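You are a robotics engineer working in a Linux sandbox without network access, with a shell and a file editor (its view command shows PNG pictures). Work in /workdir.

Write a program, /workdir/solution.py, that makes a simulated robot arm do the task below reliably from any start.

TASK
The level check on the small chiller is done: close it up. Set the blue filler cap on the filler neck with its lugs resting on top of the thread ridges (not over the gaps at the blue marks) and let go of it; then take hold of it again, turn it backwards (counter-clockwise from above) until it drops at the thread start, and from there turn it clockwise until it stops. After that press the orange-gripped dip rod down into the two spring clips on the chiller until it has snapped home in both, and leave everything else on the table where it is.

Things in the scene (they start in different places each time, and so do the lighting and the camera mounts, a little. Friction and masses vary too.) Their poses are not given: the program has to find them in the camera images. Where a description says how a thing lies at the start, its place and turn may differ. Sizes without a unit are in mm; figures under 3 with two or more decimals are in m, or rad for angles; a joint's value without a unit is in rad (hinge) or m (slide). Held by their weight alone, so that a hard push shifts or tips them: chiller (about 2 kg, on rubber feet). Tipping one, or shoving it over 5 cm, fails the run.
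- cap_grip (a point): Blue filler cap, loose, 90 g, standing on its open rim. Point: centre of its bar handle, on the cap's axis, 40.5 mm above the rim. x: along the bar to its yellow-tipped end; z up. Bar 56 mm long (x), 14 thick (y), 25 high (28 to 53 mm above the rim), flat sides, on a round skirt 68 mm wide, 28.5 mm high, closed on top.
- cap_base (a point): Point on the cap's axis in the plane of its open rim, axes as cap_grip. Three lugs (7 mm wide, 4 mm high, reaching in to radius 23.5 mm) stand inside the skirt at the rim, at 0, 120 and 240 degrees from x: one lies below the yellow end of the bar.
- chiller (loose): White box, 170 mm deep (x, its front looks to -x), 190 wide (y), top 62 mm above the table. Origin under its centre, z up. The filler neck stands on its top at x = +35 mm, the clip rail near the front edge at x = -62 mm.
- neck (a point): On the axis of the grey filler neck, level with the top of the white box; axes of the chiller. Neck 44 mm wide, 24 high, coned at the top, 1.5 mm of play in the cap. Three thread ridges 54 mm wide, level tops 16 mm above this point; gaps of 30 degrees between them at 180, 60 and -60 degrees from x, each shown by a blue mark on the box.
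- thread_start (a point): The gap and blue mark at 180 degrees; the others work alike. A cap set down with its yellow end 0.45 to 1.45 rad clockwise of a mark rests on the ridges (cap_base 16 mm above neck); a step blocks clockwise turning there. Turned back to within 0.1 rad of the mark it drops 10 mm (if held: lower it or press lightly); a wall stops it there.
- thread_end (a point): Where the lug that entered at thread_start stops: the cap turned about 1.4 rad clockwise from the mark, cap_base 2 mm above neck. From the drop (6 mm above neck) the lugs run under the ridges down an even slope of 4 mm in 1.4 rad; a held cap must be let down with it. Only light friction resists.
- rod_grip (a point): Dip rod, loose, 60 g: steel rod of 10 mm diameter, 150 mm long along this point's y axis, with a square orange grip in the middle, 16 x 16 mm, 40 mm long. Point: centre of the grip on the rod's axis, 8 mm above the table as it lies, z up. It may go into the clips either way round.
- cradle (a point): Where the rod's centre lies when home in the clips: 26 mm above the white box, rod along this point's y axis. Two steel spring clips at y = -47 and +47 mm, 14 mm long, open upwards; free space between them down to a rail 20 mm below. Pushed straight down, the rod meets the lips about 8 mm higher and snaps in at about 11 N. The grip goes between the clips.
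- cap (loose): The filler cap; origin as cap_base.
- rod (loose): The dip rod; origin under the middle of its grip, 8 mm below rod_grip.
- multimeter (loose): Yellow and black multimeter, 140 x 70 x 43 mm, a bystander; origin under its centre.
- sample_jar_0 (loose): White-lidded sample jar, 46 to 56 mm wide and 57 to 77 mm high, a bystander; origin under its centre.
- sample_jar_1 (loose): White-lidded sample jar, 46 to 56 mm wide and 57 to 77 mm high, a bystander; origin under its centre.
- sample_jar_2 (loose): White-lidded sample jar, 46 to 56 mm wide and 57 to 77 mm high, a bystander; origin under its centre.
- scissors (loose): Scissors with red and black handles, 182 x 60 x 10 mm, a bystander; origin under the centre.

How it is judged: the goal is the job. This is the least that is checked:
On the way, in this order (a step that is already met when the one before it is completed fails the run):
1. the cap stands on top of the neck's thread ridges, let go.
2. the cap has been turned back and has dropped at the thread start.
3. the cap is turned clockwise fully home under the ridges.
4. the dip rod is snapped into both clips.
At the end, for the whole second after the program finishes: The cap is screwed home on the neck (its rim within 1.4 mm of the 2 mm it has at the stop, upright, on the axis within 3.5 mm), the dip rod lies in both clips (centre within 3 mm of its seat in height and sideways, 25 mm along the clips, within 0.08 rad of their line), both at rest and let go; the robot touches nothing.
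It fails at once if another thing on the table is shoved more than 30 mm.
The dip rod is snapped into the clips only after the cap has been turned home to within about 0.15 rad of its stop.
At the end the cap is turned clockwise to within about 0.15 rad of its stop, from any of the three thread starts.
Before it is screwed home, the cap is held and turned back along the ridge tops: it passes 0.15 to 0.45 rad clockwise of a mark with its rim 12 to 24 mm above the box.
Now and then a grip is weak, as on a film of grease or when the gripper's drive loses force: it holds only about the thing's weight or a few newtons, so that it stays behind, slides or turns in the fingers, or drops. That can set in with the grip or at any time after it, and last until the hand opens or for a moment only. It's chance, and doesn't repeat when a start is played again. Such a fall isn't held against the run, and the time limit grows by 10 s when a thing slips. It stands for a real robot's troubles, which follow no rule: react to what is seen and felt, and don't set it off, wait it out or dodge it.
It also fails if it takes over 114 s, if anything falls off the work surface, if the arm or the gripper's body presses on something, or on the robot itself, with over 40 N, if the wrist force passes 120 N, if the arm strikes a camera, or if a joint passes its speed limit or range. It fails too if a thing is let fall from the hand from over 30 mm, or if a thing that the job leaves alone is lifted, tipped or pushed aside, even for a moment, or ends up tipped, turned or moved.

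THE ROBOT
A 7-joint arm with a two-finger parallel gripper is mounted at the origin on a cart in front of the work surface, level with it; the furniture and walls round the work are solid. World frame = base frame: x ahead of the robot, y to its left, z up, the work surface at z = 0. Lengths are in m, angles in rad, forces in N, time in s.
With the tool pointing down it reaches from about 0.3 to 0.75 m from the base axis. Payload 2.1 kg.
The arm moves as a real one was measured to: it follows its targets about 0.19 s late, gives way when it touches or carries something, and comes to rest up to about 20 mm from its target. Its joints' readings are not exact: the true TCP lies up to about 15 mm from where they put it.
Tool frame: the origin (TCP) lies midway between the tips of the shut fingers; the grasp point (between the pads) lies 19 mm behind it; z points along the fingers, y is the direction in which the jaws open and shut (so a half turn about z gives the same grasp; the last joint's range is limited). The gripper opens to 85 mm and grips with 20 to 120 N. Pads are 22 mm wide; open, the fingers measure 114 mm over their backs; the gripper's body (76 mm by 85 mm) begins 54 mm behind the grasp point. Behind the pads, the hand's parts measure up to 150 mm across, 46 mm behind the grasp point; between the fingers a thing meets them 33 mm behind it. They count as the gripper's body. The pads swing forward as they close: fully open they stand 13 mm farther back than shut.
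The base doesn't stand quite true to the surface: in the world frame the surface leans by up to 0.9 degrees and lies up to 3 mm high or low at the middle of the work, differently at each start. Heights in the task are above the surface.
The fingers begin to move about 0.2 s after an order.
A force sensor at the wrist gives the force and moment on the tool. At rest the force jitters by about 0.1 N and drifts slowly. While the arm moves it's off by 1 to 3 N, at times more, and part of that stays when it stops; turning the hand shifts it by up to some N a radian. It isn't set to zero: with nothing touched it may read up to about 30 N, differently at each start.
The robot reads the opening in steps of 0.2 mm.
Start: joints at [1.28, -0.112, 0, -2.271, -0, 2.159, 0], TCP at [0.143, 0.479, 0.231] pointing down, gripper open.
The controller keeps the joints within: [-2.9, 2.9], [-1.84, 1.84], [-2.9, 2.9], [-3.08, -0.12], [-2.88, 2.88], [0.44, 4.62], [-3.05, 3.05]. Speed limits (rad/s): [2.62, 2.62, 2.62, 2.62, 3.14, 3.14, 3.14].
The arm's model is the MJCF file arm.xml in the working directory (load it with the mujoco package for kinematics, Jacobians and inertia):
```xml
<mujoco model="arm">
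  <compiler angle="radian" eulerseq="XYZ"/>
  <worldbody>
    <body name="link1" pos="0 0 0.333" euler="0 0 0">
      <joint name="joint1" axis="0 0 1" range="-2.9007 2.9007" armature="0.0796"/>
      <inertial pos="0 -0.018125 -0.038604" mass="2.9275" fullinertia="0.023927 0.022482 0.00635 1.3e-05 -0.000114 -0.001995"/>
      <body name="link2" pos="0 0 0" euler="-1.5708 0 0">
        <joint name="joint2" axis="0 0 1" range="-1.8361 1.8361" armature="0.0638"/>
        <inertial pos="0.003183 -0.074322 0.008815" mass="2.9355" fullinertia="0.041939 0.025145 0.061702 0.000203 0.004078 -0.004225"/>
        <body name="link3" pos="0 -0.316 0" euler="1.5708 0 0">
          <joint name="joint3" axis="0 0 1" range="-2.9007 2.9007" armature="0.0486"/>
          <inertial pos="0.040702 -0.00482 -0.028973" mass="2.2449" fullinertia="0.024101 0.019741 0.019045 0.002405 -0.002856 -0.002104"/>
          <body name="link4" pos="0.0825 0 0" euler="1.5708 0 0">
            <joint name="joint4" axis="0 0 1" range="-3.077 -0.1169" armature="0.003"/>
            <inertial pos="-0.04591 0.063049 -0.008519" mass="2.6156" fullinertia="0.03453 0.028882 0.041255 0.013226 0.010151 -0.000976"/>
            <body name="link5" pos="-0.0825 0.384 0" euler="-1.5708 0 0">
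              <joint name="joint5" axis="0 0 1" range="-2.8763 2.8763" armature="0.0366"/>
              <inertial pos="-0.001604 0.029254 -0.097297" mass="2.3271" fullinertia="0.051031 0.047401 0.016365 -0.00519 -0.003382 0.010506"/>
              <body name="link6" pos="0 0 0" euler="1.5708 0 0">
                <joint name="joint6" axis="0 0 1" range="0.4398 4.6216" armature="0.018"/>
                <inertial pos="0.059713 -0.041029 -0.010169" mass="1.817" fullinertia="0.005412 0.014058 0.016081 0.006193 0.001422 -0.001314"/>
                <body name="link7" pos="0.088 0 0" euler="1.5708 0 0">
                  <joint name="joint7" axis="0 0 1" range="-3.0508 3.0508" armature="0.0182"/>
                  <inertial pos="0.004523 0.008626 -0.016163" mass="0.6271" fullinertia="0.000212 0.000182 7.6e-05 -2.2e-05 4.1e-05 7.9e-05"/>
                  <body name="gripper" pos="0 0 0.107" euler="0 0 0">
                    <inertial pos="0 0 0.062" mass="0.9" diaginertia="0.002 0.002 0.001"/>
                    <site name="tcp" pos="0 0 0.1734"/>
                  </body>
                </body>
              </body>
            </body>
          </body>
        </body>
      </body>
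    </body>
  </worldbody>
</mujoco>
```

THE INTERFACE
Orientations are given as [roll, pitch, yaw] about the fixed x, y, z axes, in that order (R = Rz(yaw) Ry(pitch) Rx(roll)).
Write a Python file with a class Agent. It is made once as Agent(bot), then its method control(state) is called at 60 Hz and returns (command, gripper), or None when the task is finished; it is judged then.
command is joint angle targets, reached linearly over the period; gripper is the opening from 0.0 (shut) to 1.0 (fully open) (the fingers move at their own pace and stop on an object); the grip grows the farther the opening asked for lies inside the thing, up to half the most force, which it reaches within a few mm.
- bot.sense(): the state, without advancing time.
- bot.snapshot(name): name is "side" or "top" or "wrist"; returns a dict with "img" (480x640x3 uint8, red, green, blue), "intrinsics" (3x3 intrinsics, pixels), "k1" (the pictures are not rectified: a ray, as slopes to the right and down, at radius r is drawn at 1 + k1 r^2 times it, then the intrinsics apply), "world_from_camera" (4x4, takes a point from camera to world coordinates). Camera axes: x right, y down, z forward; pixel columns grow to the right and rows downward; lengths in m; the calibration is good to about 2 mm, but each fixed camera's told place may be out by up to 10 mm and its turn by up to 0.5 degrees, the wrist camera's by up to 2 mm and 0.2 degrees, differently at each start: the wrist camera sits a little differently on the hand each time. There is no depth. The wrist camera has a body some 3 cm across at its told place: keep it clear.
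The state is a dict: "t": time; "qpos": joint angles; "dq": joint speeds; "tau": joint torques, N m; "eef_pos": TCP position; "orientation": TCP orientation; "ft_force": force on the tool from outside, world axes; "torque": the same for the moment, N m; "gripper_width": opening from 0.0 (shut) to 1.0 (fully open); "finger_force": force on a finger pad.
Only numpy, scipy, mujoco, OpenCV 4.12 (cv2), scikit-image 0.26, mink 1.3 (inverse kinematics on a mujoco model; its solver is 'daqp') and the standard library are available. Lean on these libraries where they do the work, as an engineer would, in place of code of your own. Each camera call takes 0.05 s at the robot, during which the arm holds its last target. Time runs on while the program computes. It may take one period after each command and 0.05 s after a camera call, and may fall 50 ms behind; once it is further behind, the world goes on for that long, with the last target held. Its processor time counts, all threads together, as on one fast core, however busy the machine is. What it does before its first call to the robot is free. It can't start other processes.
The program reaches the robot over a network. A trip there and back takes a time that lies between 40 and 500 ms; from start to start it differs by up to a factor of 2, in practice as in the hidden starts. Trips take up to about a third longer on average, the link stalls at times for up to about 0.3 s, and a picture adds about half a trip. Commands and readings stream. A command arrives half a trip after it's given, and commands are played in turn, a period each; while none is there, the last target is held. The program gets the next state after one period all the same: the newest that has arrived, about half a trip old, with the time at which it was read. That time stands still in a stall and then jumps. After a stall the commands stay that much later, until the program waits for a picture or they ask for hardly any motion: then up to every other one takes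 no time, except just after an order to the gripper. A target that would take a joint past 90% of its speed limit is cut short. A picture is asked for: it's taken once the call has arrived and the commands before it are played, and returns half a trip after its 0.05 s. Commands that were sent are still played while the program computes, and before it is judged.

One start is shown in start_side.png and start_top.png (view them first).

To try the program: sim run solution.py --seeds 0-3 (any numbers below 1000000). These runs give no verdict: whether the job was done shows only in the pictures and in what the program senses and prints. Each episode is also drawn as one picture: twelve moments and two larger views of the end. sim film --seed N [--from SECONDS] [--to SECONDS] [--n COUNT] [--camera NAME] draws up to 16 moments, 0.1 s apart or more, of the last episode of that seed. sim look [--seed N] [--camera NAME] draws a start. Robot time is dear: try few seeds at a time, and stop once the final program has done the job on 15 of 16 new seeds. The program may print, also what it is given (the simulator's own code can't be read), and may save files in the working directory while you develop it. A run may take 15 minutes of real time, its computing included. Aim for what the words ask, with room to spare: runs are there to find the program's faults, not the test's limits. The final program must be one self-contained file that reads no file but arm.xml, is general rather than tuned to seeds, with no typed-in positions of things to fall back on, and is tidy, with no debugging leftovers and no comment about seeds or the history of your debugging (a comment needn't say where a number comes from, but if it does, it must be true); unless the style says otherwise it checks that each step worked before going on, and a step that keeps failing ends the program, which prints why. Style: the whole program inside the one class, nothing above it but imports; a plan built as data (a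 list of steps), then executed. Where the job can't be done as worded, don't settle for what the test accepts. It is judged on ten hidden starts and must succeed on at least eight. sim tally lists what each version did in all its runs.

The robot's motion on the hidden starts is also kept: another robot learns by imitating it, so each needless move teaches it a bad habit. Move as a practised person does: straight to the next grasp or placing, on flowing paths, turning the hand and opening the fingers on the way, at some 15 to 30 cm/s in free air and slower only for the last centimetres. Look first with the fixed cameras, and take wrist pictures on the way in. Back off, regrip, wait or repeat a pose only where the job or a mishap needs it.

View /workdir/start_side.png

View /workdir/start_top.png

```bash
cd /workdir; ls -la; sim --help; sim run --help; sim look --help; sim film --help; nproc; python -V
```

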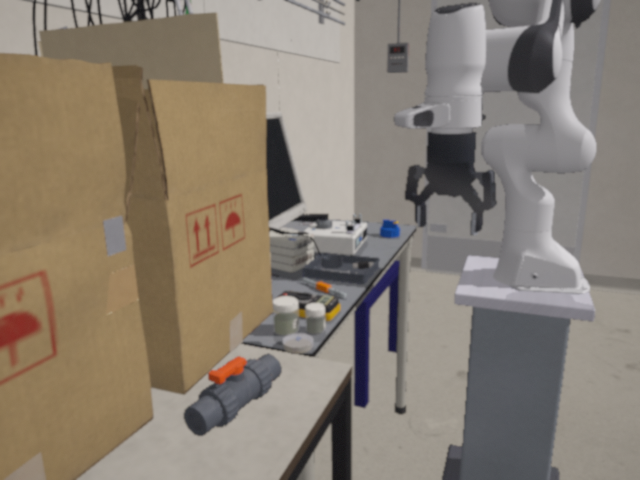

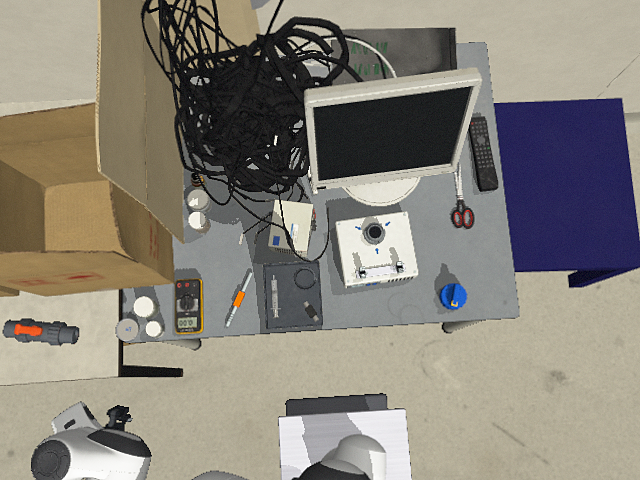

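```text
total 852
drwxr-xr-x  3 agent agent   4096 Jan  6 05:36 .
drwxr-xr-x 23 root  root    4096 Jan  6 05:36 ..
-rw-r--r--  1 agent agent   2521 Jan  1  1970 arm.xml
drwxr-xr-x  2 agent agent   4096 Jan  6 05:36 pics
-rw-r--r--  1 agent agent 326338 Jan  1  1970 start_side.png
-rw-r--r--  1 agent agent 527528 Jan  1  1970 start_top.png
usage: sim [-h] {run,look,film,tally} ...

positional arguments:
  {run,look,film,tally}

options:
  -h, --help            show this help message and exit
usage: sim run [-h] [--seeds SEEDS] [--film] program

positional arguments:
  program

options:
  -h, --help     show this help message and exit
  --seeds SEEDS
  --film
usage: sim look [-h] [--seed SEED] [--camera CAMERA]

options:
  -h, --help       show this help message and exit
  --seed SEED
  --camera CAMERA
usage: sim film [-h] [--seed SEED] [--from START] [--to STOP] [--n N]
                [--camera CAMERA]

options:
  -h, --help       show this help message and exit
  --seed SEED
  --from START
  --to STOP
  --n N
  --camera CAMERA
4
Python 3.13.15
```

```bash
cd /workdir; for s in 1 2 3 4 5 6; do sim look --seed $s --camera top; done; sim look --seed 1 --camera wrist; sim look --seed 1; ls pics
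```

```text
picture: /workdir/pics/look_1.png
picture: /workdir/pics/look_2.png
picture: /workdir/pics/look_3.png
picture: /workdir/pics/look_4.png
picture: /workdir/pics/look_5.png
picture: /workdir/pics/look_6.png
picture: /workdir/pics/look_7.png
picture: /workdir/pics/look_8.png
look_1.png
look_2.png
look_3.png
look_4.png
look_5.png
look_6.png
look_7.png
look_8.png
```

```bash
cd /workdir; python -c "
import cv2,numpy as np
im=[cv2.imread(f'pics/look_{i}.png') for i in range(1,9)]
print([i.shape for i in im])
cv2.imwrite('m.png',np.vstack([np.hstack(im[0:3]),np.hstack(im[3:6])]))"
```

View /workdir/m.png

View /workdir/pics/look_7.png

View /workdir/pics/look_8.png

```text
[(480, 640, 3), (480, 640, 3), (480, 640, 3), (480, 640, 3), (480, 640, 3), (480, 640, 3), (480, 640, 3), (480, 640, 3)]
```

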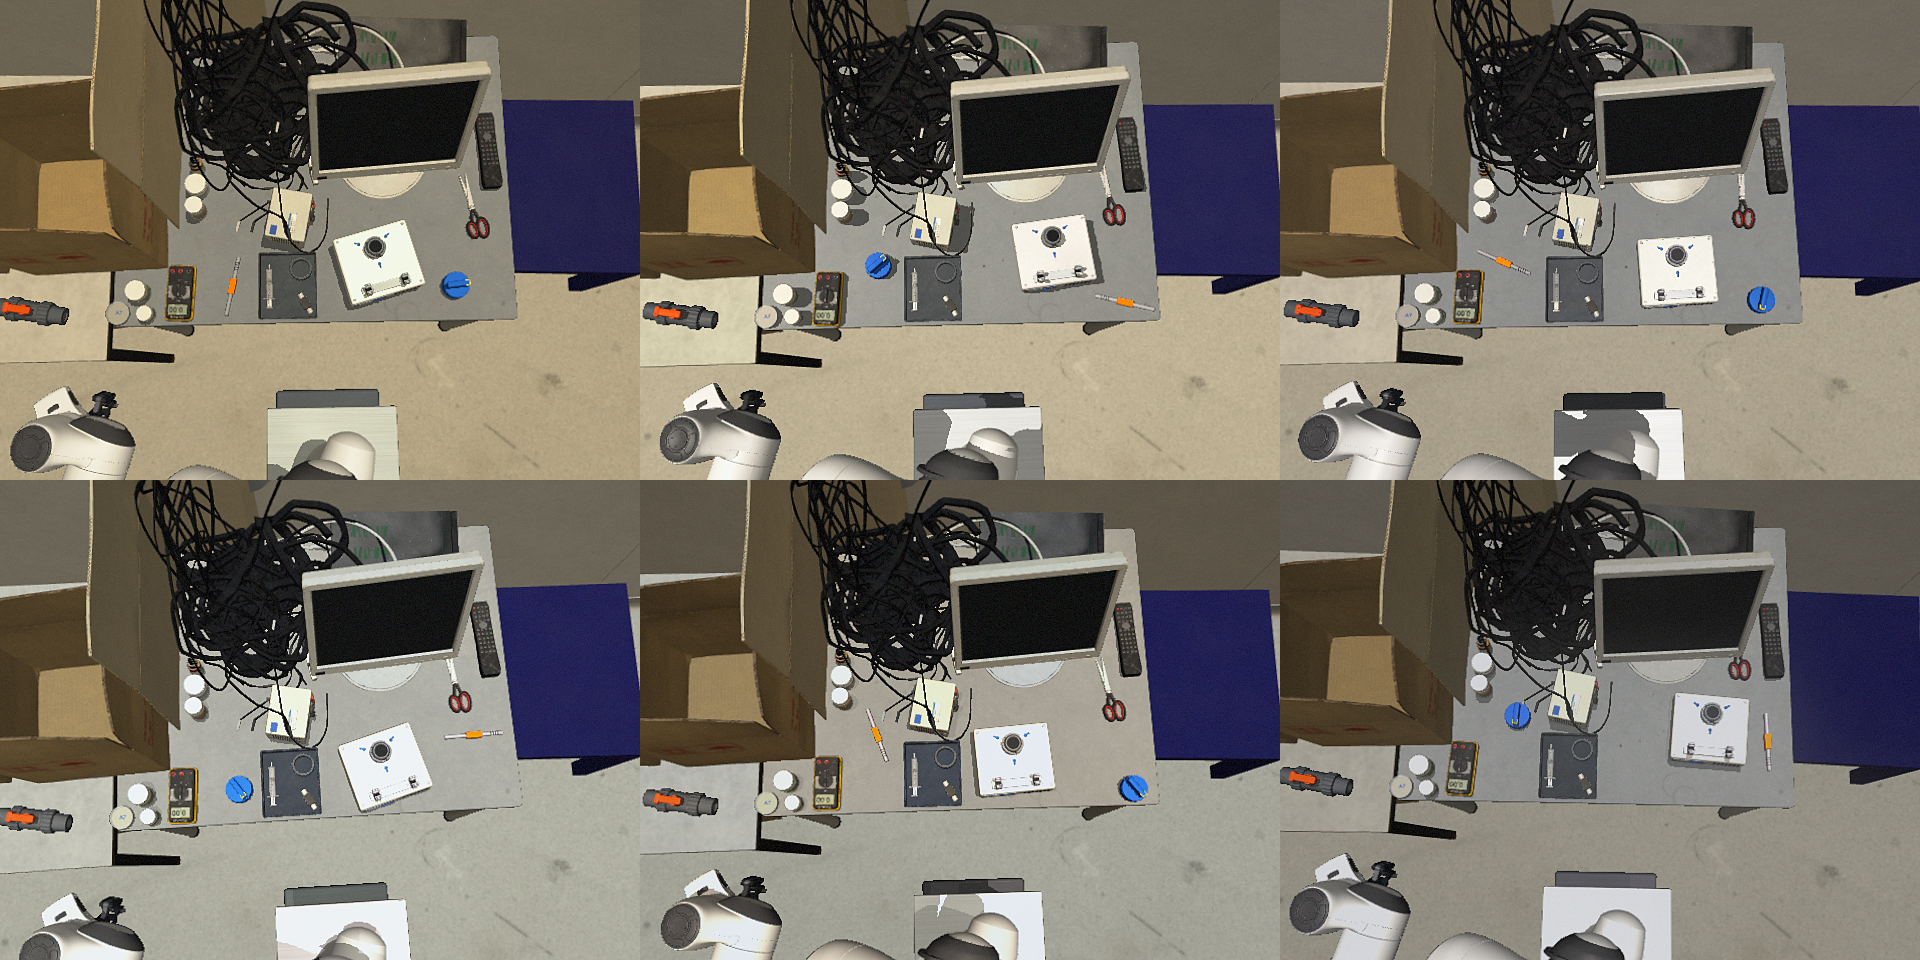

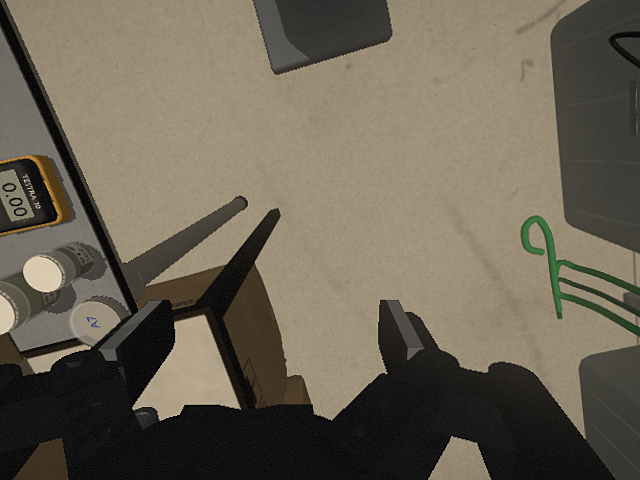

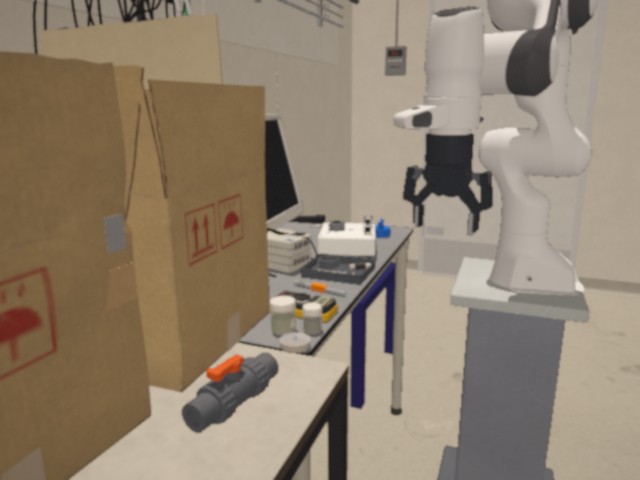

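```bash
cd /workdir; mkdir -p d; cat > probe0.py <<'E'
import numpy as np, pickle, time, mujoco
class Agent:
    def __init__(s,bot):
        s.bot=bot; s.n=0
    def control(s,st):
        np.set_printoptions(precision=4,suppress=True)
        if s.n==0:
            print(st); out={'st':st}
            for c in ['top','side','wrist']:
                p=s.bot.snapshot(c); out[c]=p
                print(c,{k:v for k,v in p.items() if k!='img'}, s.bot.sense()['t'])
            pickle.dump(out,open(f'd/p0_{int(time.time()*1000)}.pkl','wb'))
            s.q=st['qpos']
        s.n+=1
        if s.n<30: print(round(st['t'],3),end=' ')
        if s.n>30: return None
        return s.q,1.0
E
sim run probe0.py --seeds 1-2; ls d pics
```

```text
seed 1: ran (4.3 s)
  peaks (forces smoothed over 0.04 s; joint_speed as a share of its limit): {'wrist_N': 0.12, 'joint_speed': 0.0}
  printed:
    {'t': 0.0, 'qpos': array([ 1.28  , -0.108 ,  0.    , -2.2704,  0.    ,  2.1593, -0.    ]), 'dq': array([-0.0028, -0.0002,  0.0035,  0.0027,  0.0019,  0.0021,  0.0014]), 'tau': array([ -0.3266, -27.1129,  -0.4644,  23.0833,   0.6582,   2.4571,
             0.0026]), 'eef_pos': array([0.1433, 0.4788, 0.2297]), 'orientation': array([-3.1416,  0.0031,  1.28  ]), 'ft_force': array([  1.9009, -11.7835,  -5.3884]), 'torque': array([-0.1375,  0.0289, -0.1272]), 'finger_force': 0.0, 'gripper_width': 1.0003278688524588}
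    top {'intrinsics': array([[642.7137,   0.    , 320.578 ],
           [  0.    , 642.7137, 245.7081],
           [  0.    ,   0.    ,   1.    ]]), 'k1': 0.07086459351118561, 'world_from_camera': array([[-0.0189, -0.985 ,  0.1713,  0.2611],
           [-0.9998,  0.0186, -0.0031,  0.0383],
           [-0.0001, -0.1714, -0.9852,  1.6336],
           [ 0.    ,  0.    ,  0.    ,  1.    ]])} 0.4833
    side {'intrinsics': array([[492.0538,   0.    , 318.2146],
           [  0.    , 492.0538, 235.9603],
           [  0.    ,   0.    ,   1.    ]]), 'k1': -0.025755840197894606, 'world_from_camera': array([[-0.9319, -0.0996,  0.3489,  0.0461],
           [-0.3627,  0.2399, -0.9005,  1.2931],
           [ 0.006 , -0.9657, -0.2597,  0.4391],
           [ 0.    ,  0.    ,  0.    ,  1.    ]])} 1.2667
    wrist {'intrinsics': array([[343.6163,   0.    , 314.4648],
           [  0.    , 343.6163, 241.093 ],
           [  0.    ,   0.    ,   1.    ]]), 'k1': 0.018281762073045105, 'world_from_camera': array([[-0.9579,  0.2764,  0.0772,  0.1085],
           [ 0.287 ,  0.9213,  0.2623,  0.4164],
           [ 0.0013,  0.2734, -0.9619,  0.3732],
           [ 0.    ,  0.    ,  0.    ,  1.    ]])} 2.0417
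    0.0 2.042 2.042 2.042 2.058 2.075 2.092 2.108 2.125 2.142 2.158 2.25 2.267 2.283 2.3 2.317 2.333 2.35 2.367 2.383 2.4 2.417 2.433 2.45 2.45 2.45 2.467 2.483 2.5 
seed 2: ran (3.81 s)
  peaks (forces smoothed over 0.04 s; joint_speed as a share of its limit): {'wrist_N': 0.09, 'joint_speed': 0.0}
  printed:
    {'t': 0.0, 'qpos': array([ 1.28  , -0.108 ,  0.    , -2.2704, -0.    ,  2.1593,  0.    ]), 'dq': array([ 0.0018,  0.0014,  0.0024, -0.0019,  0.0018,  0.0014,  0.0004]), 'tau': array([ -0.0151, -27.4996,  -0.1267,  22.9403,   0.6528,   2.4233,
            -0.0015]), 'eef_pos': array([0.1433, 0.4788, 0.2297]), 'orientation': array([3.1416, 0.0031, 1.28  ]), 'ft_force': array([ -0.4779,  -4.5813, -17.9132]), 'torque': array([ 0.1319,  0.2583, -0.0708]), 'finger_force': 0.0, 'gripper_width': 1.0003278688524588}
    top {'intrinsics': array([[642.7137,   0.    , 320.578 ],
           [  0.    , 642.7137, 245.7081],
           [  0.    ,   0.    ,   1.    ]]), 'k1': 0.07086459351118561, 'world_from_camera': array([[-0.0258, -0.9786,  0.204 ,  0.2262],
           [-0.9995,  0.0292,  0.0136,  0.0102],
           [-0.0193, -0.2036, -0.9789,  1.6617],
           [ 0.    ,  0.    ,  0.    ,  1.    ]])} 0.4167
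    side {'intrinsics': array([[492.0538,   0.    , 318.2146],
           [  0.    , 492.0538, 235.9603],
           [  0.    ,   0.    ,   1.    ]]), 'k1': -0.025755840197894606, 'world_from_camera': array([[-0.9231, -0.0672,  0.3787,  0.0457],
           [-0.3832,  0.2473, -0.89  ,  1.2857],
           [-0.0338, -0.9666, -0.2541,  0.4408],
           [ 0.    ,  0.    ,  0.    ,  1.    ]])} 1.0167
    wrist {'intrinsics': array([[343.6163,   0.    , 314.4648],
           [  0.    , 343.6163, 241.093 ],
           [  0.    ,   0.    ,   1.    ]]), 'k1': 0.018281762073045105, 'world_from_camera': array([[-0.9579,  0.2764,  0.0772,  0.1085],
           [ 0.287 ,  0.9213,  0.2623,  0.4164],
           [ 0.0013,  0.2735, -0.9619,  0.3732],
           [ 0.    ,  0.    ,  0.    ,  1.    ]])} 1.5833
    0.0 1.583 1.592 1.608 1.625 1.642 1.658 1.675 1.692 1.792 1.808 1.825 1.833 1.85 1.867 1.883 1.9 1.917 1.933 1.95 1.967 1.983 2.0 2.017 2.033 2.05 2.067 2.092 2.108 
seed 1 drawn, picture: /workdir/pics/film_2_1.png
seed 2 drawn, picture: /workdir/pics/film_2_2.png
2 run
d:
p0_1799213874458.pkl
p0_1799213874753.pkl

pics:
film_2_1.png
film_2_2.png
look_1.png
look_2.png
look_3.png
look_4.png
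look_5.png
look_6.png
look_7.png
look_8.png
```

```bash
cd /workdir; cat > u.py <<'E'
import numpy as np, cv2, pickle, glob
np.set_printoptions(precision=4,suppress=True,linewidth=160)
def proj(p,X):
    T=p['world_from_camera'];K=p['intrinsics']
    c=(np.asarray(X)-T[:3,3])@T[:3,:3]; s=c[...,:2]/c[...,2:]
    s=s*(1+p['k1']*(s**2).sum(-1,keepdims=True))
    return s*K[0,0]+K[:2,2]
def ortho(p,z,x0,x1,y0,y1,res):
    xs=np.arange(x1,x0,-res);ys=np.arange(y1,y0,-res)
    X,Y=np.meshgrid(xs,ys,indexing='ij')
    uv=proj(p,np.stack([X,Y,np.full_like(X,z)],-1)).astype(np.float32)
    return cv2.remap(p['img'],uv[...,0],uv[...,1],cv2.INTER_CUBIC)
def ray(p,uv):
    T=p['world_from_camera'];K=p['intrinsics']
    d=(np.asarray(uv,float)-K[:2,2])/K[0,0]; s=d.copy()
    for _ in range(8): s=d/(1+p['k1']*(s**2).sum(-1,keepdims=True))
    return T[:3,3],np.concatenate([s,np.ones_like(s[...,:1])],-1)@T[:3,:3].T
def hit(p,uv,z):
    o,d=ray(p,uv); return o+d*((z-o[2])/d[...,2:])
def save(n,im): cv2.imwrite(n,im[...,::-1])
E
python -c "
from u import *
f=sorted(glob.glob('d/p0*'))
P=[pickle.load(open(x,'rb')) for x in f]
ims=[]
for p in P:
    im=ortho(p['top'],0.03,0.25,0.8,-0.55,0.65,0.0008).copy()
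    for x in np.arange(.3,.8,.1): cv2.line(im,(0,int((.8-x)/.0008)),(20,int((.8-x)/.0008)),(255,0,0)); cv2.putText(im,'%.1f'%x,(22,int((.8-x)/.0008)),0,.5,(255,0,0))
    for y in np.arange(-.5,.65,.1): cv2.line(im,(int((.65-y)/.0008),670),(int((.65-y)/.0008),690),(255,0,0)); cv2.putText(im,'%.1f'%y,(int((.65-y)/.0008),665),0,.5,(255,0,0))
    ims.append(im)
save('m.png',np.vstack(ims))
import mujoco
m=mujoco.MjModel.from_xml_path('arm.xml');d=mujoco.MjData(m)
d.qpos[:]=P[0]['st']['qpos'];mujoco.mj_forward(m,d)
T=np.eye(4);T[:3,:3]=d.site_xmat[0].reshape(3,3);T[:3,3]=d.site_xpos[0]
print(np.linalg.inv(T)@P[0]['wrist']['world_from_camera'], d.qfrc_bias)
"
```

View /workdir/m.png

View /workdir/pics/film_2_1.png

```text
[[ 0.0003  0.961   0.2764 -0.0702]
 [-1.      0.0006 -0.0012 -0.0155]
 [-0.0013 -0.2764  0.961  -0.1433]
 [ 0.      0.      0.      1.    ]] [  0.     -26.8413  -0.0979  22.8728   0.6607   2.4039   0.0002]
```

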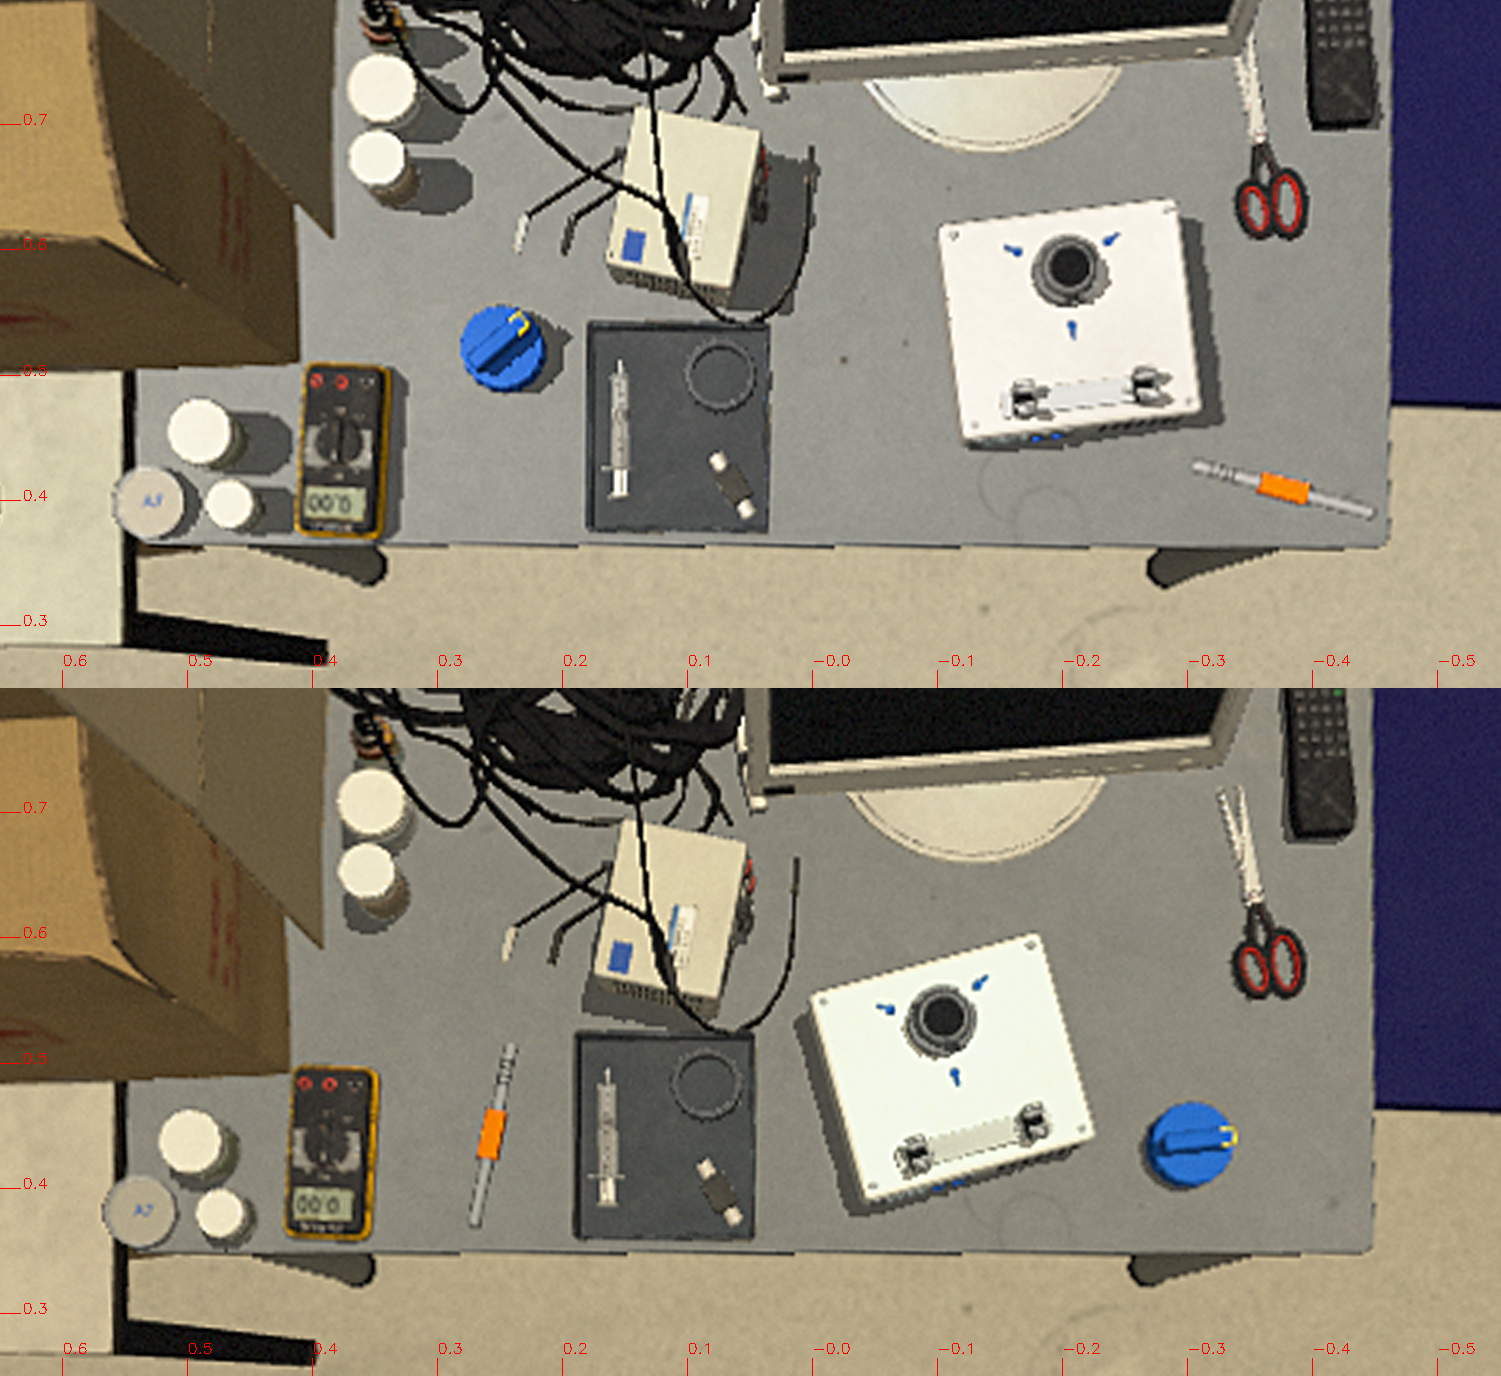

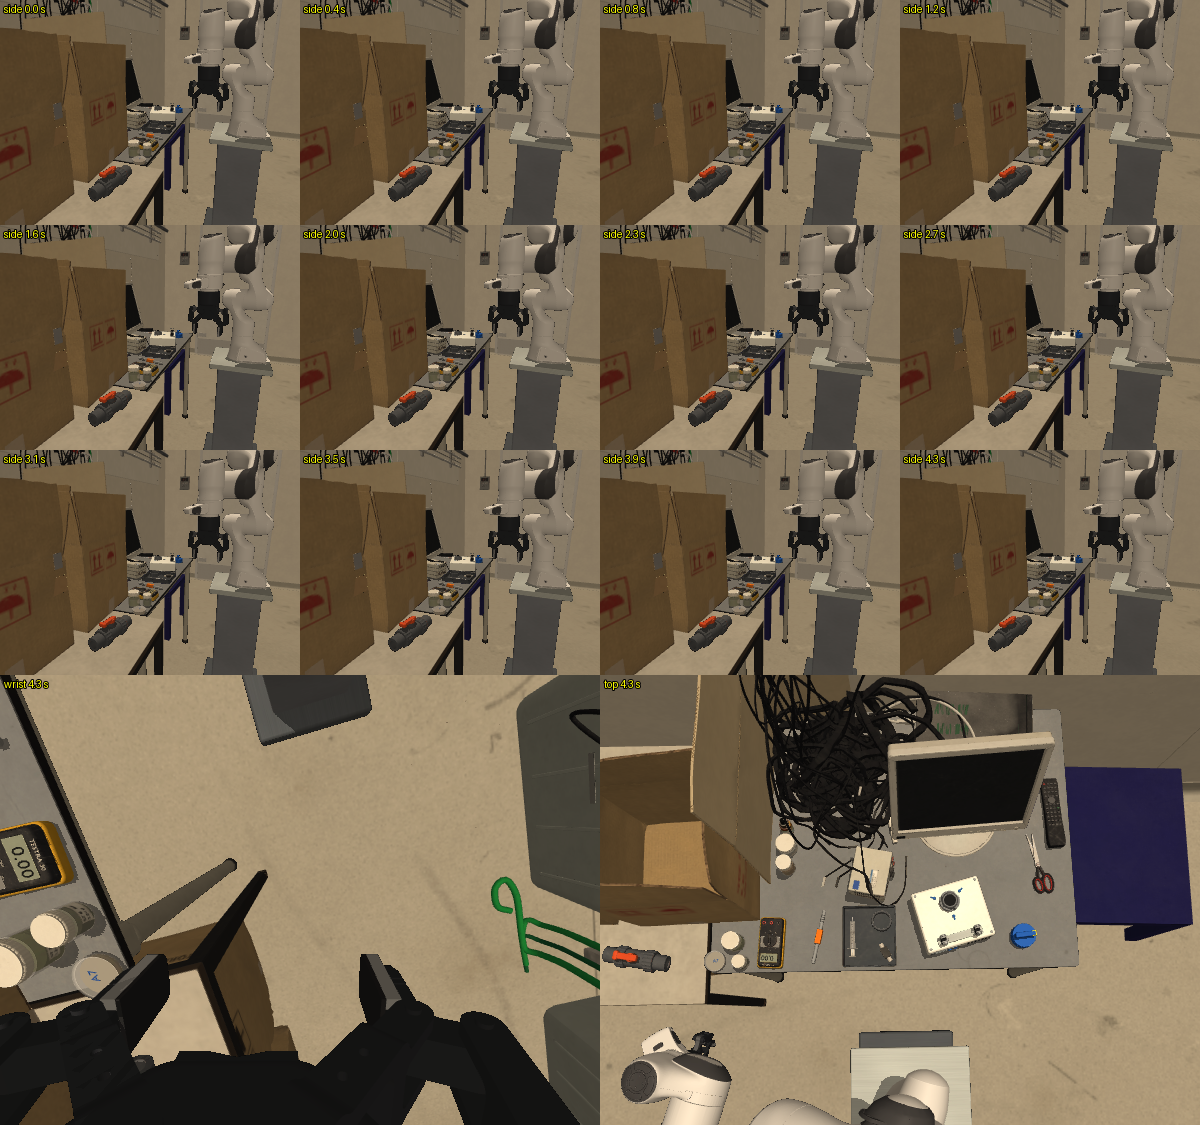

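```bash
cd /workdir; cat > probe1.py <<'E'
import numpy as np, pickle, time, mujoco, mink
from scipy.spatial.transform import Rotation as Rot
class Agent:
    def __init__(s,bot):
        s.m=mujoco.MjModel.from_xml_path('arm.xml'); s.cfg=mink.Configuration(s.m)
        s.task=mink.FrameTask('tcp','site',1.0,1.0); s.post=mink.PostureTask(s.m,cost=[0,0,0.05,0,0,0,0]); s.post.set_target(np.zeros(7))
        s.bot=bot; s.g=None; s.log=[]; s.pics=[]; s.w=1.0
    def ik(s,p,yaw):
        s.task.set_target(mink.SE3.from_rotation_and_translation(mink.SO3.from_rpy_radians(np.pi,0,yaw),p))
        for _ in range(2): s.cfg.integrate_inplace(mink.solve_ik(s.cfg,[s.task,s.post],1.0,'daqp',1e-6,limits=[]),1.0)
        return s.cfg.q.copy()
    def mv(s,p,T,hold=0.8):
        p=np.array(p,float);a=s.x.copy();n=int(T*60)
        for i in range(1,n+1):
            u=i/n;u=u**3*(10-15*u+6*u*u); s.x=a+(p-a)*u
            yield s.ik(s.x[:3],s.x[3])
        for i in range(int(hold*60)): yield s.cfg.q.copy()
    def pic(s):
        p=s.bot.snapshot('wrist'); p['st']=s.bot.sense(); p['n']=len(s.log); s.pics.append(p)
    def run(s):
        s.cfg.update(s.st['qpos']); s.x=np.r_[s.st['eef_pos'],1.28]
        s.pics.append(s.bot.snapshot('top'))
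        yield from s.mv([.42,.255,.16,0],2.2); s.pic()
        yield from s.mv([.44,.255,.07,-.15],1.0); s.pic()
        yield from s.mv([.44,.255,.2,0],1.0)
        yield from s.mv([.52,-.10,.22,0],2.0,0); s.pic(); s.pic()
        yield from s.mv([.57,-.10,.16,0],1.0); s.pic()
        yield from s.mv([.525,-.10,.13,0.6],1.0); s.pic()
        s.w=0.0
        yield from s.mv([.525,-.10,.13,-0.6],2.0); s.pic()
        for d in [(.02,0,0),(-.02,0,0),(0,.02,0),(0,-.02,0),(0,0,.02),(0,0,-.02)]:
            yield from s.mv(s.x+np.r_[d,0],1.5,.5)
        s.w=0.5
        yield from s.mv([.435,-.30,.18,-1.4],1.6); s.pic()
        yield from s.mv([.435,-.30,.10,-1.4],1.0); s.pic()
    def control(s,st):
        s.st=st
        if s.g is None: s.g=s.run()
        q=next(s.g,None)
        if q is None:
            pickle.dump((s.log,s.pics),open('d/p1.pkl','wb')); return None
        s.log.append((dict(st),q,s.w,s.x.copy()))
        return q,s.w
E
sim run probe1.py --seeds 1
cat > a1.py <<'E'
from u import *
log,pics=pickle.load(open('d/p1.pkl','rb'))
im=[p['img'] for p in pics[1:]]
save('m.png',np.vstack([np.hstack(im[i:i+3]) for i in (0,3,6)]))
for p in pics[1:]: print(p['n'],p['st']['t'],p['world_from_camera'][:3,3],p['st']['eef_pos'])
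E
python a1.py; python -c "import matplotlib; print(matplotlib.__version__)"
```

View /workdir/m.png

```text
seed 1: ran (39.78 s, 0.06 s of it while the program computed)
  peaks (forces smoothed over 0.04 s; joint_speed as a share of its limit): {'wrist_N': 1.23, 'joint_speed': 0.34}
seed 1 drawn, picture: /workdir/pics/film_3_1.png
1 run
180 4.1917 [0.3447 0.2663 0.3011] [0.4142 0.2518 0.1573]
288 6.65 [0.3685 0.2781 0.2104] [0.4353 0.2529 0.0669]
516 11.175 [ 0.4447 -0.0783  0.357 ] [ 0.5197 -0.0983  0.2143]
516 11.9833 [ 0.4474 -0.081   0.3566] [ 0.5198 -0.0983  0.2146]
624 14.5583 [ 0.4956 -0.0851  0.2995] [ 0.5645 -0.1013  0.1557]
732 17.0083 [ 0.4648 -0.1229  0.2671] [ 0.5293 -0.0969  0.1226]
900 20.525 [ 0.4815 -0.0479  0.267 ] [ 0.5295 -0.0988  0.1228]
1764 35.65 [ 0.4379 -0.2293  0.3129] [ 0.4375 -0.3023  0.1702]
1872 38.2083 [ 0.4372 -0.229   0.2404] [ 0.4337 -0.3001  0.0968]
Traceback (most recent call last):
  File "<string>", line 1, in <module>
    import matplotlib; print(matplotlib.__version__)
    ^^^^^^^^^^^^^^^^^
ModuleNotFoundError: No module named 'matplotlib'
```

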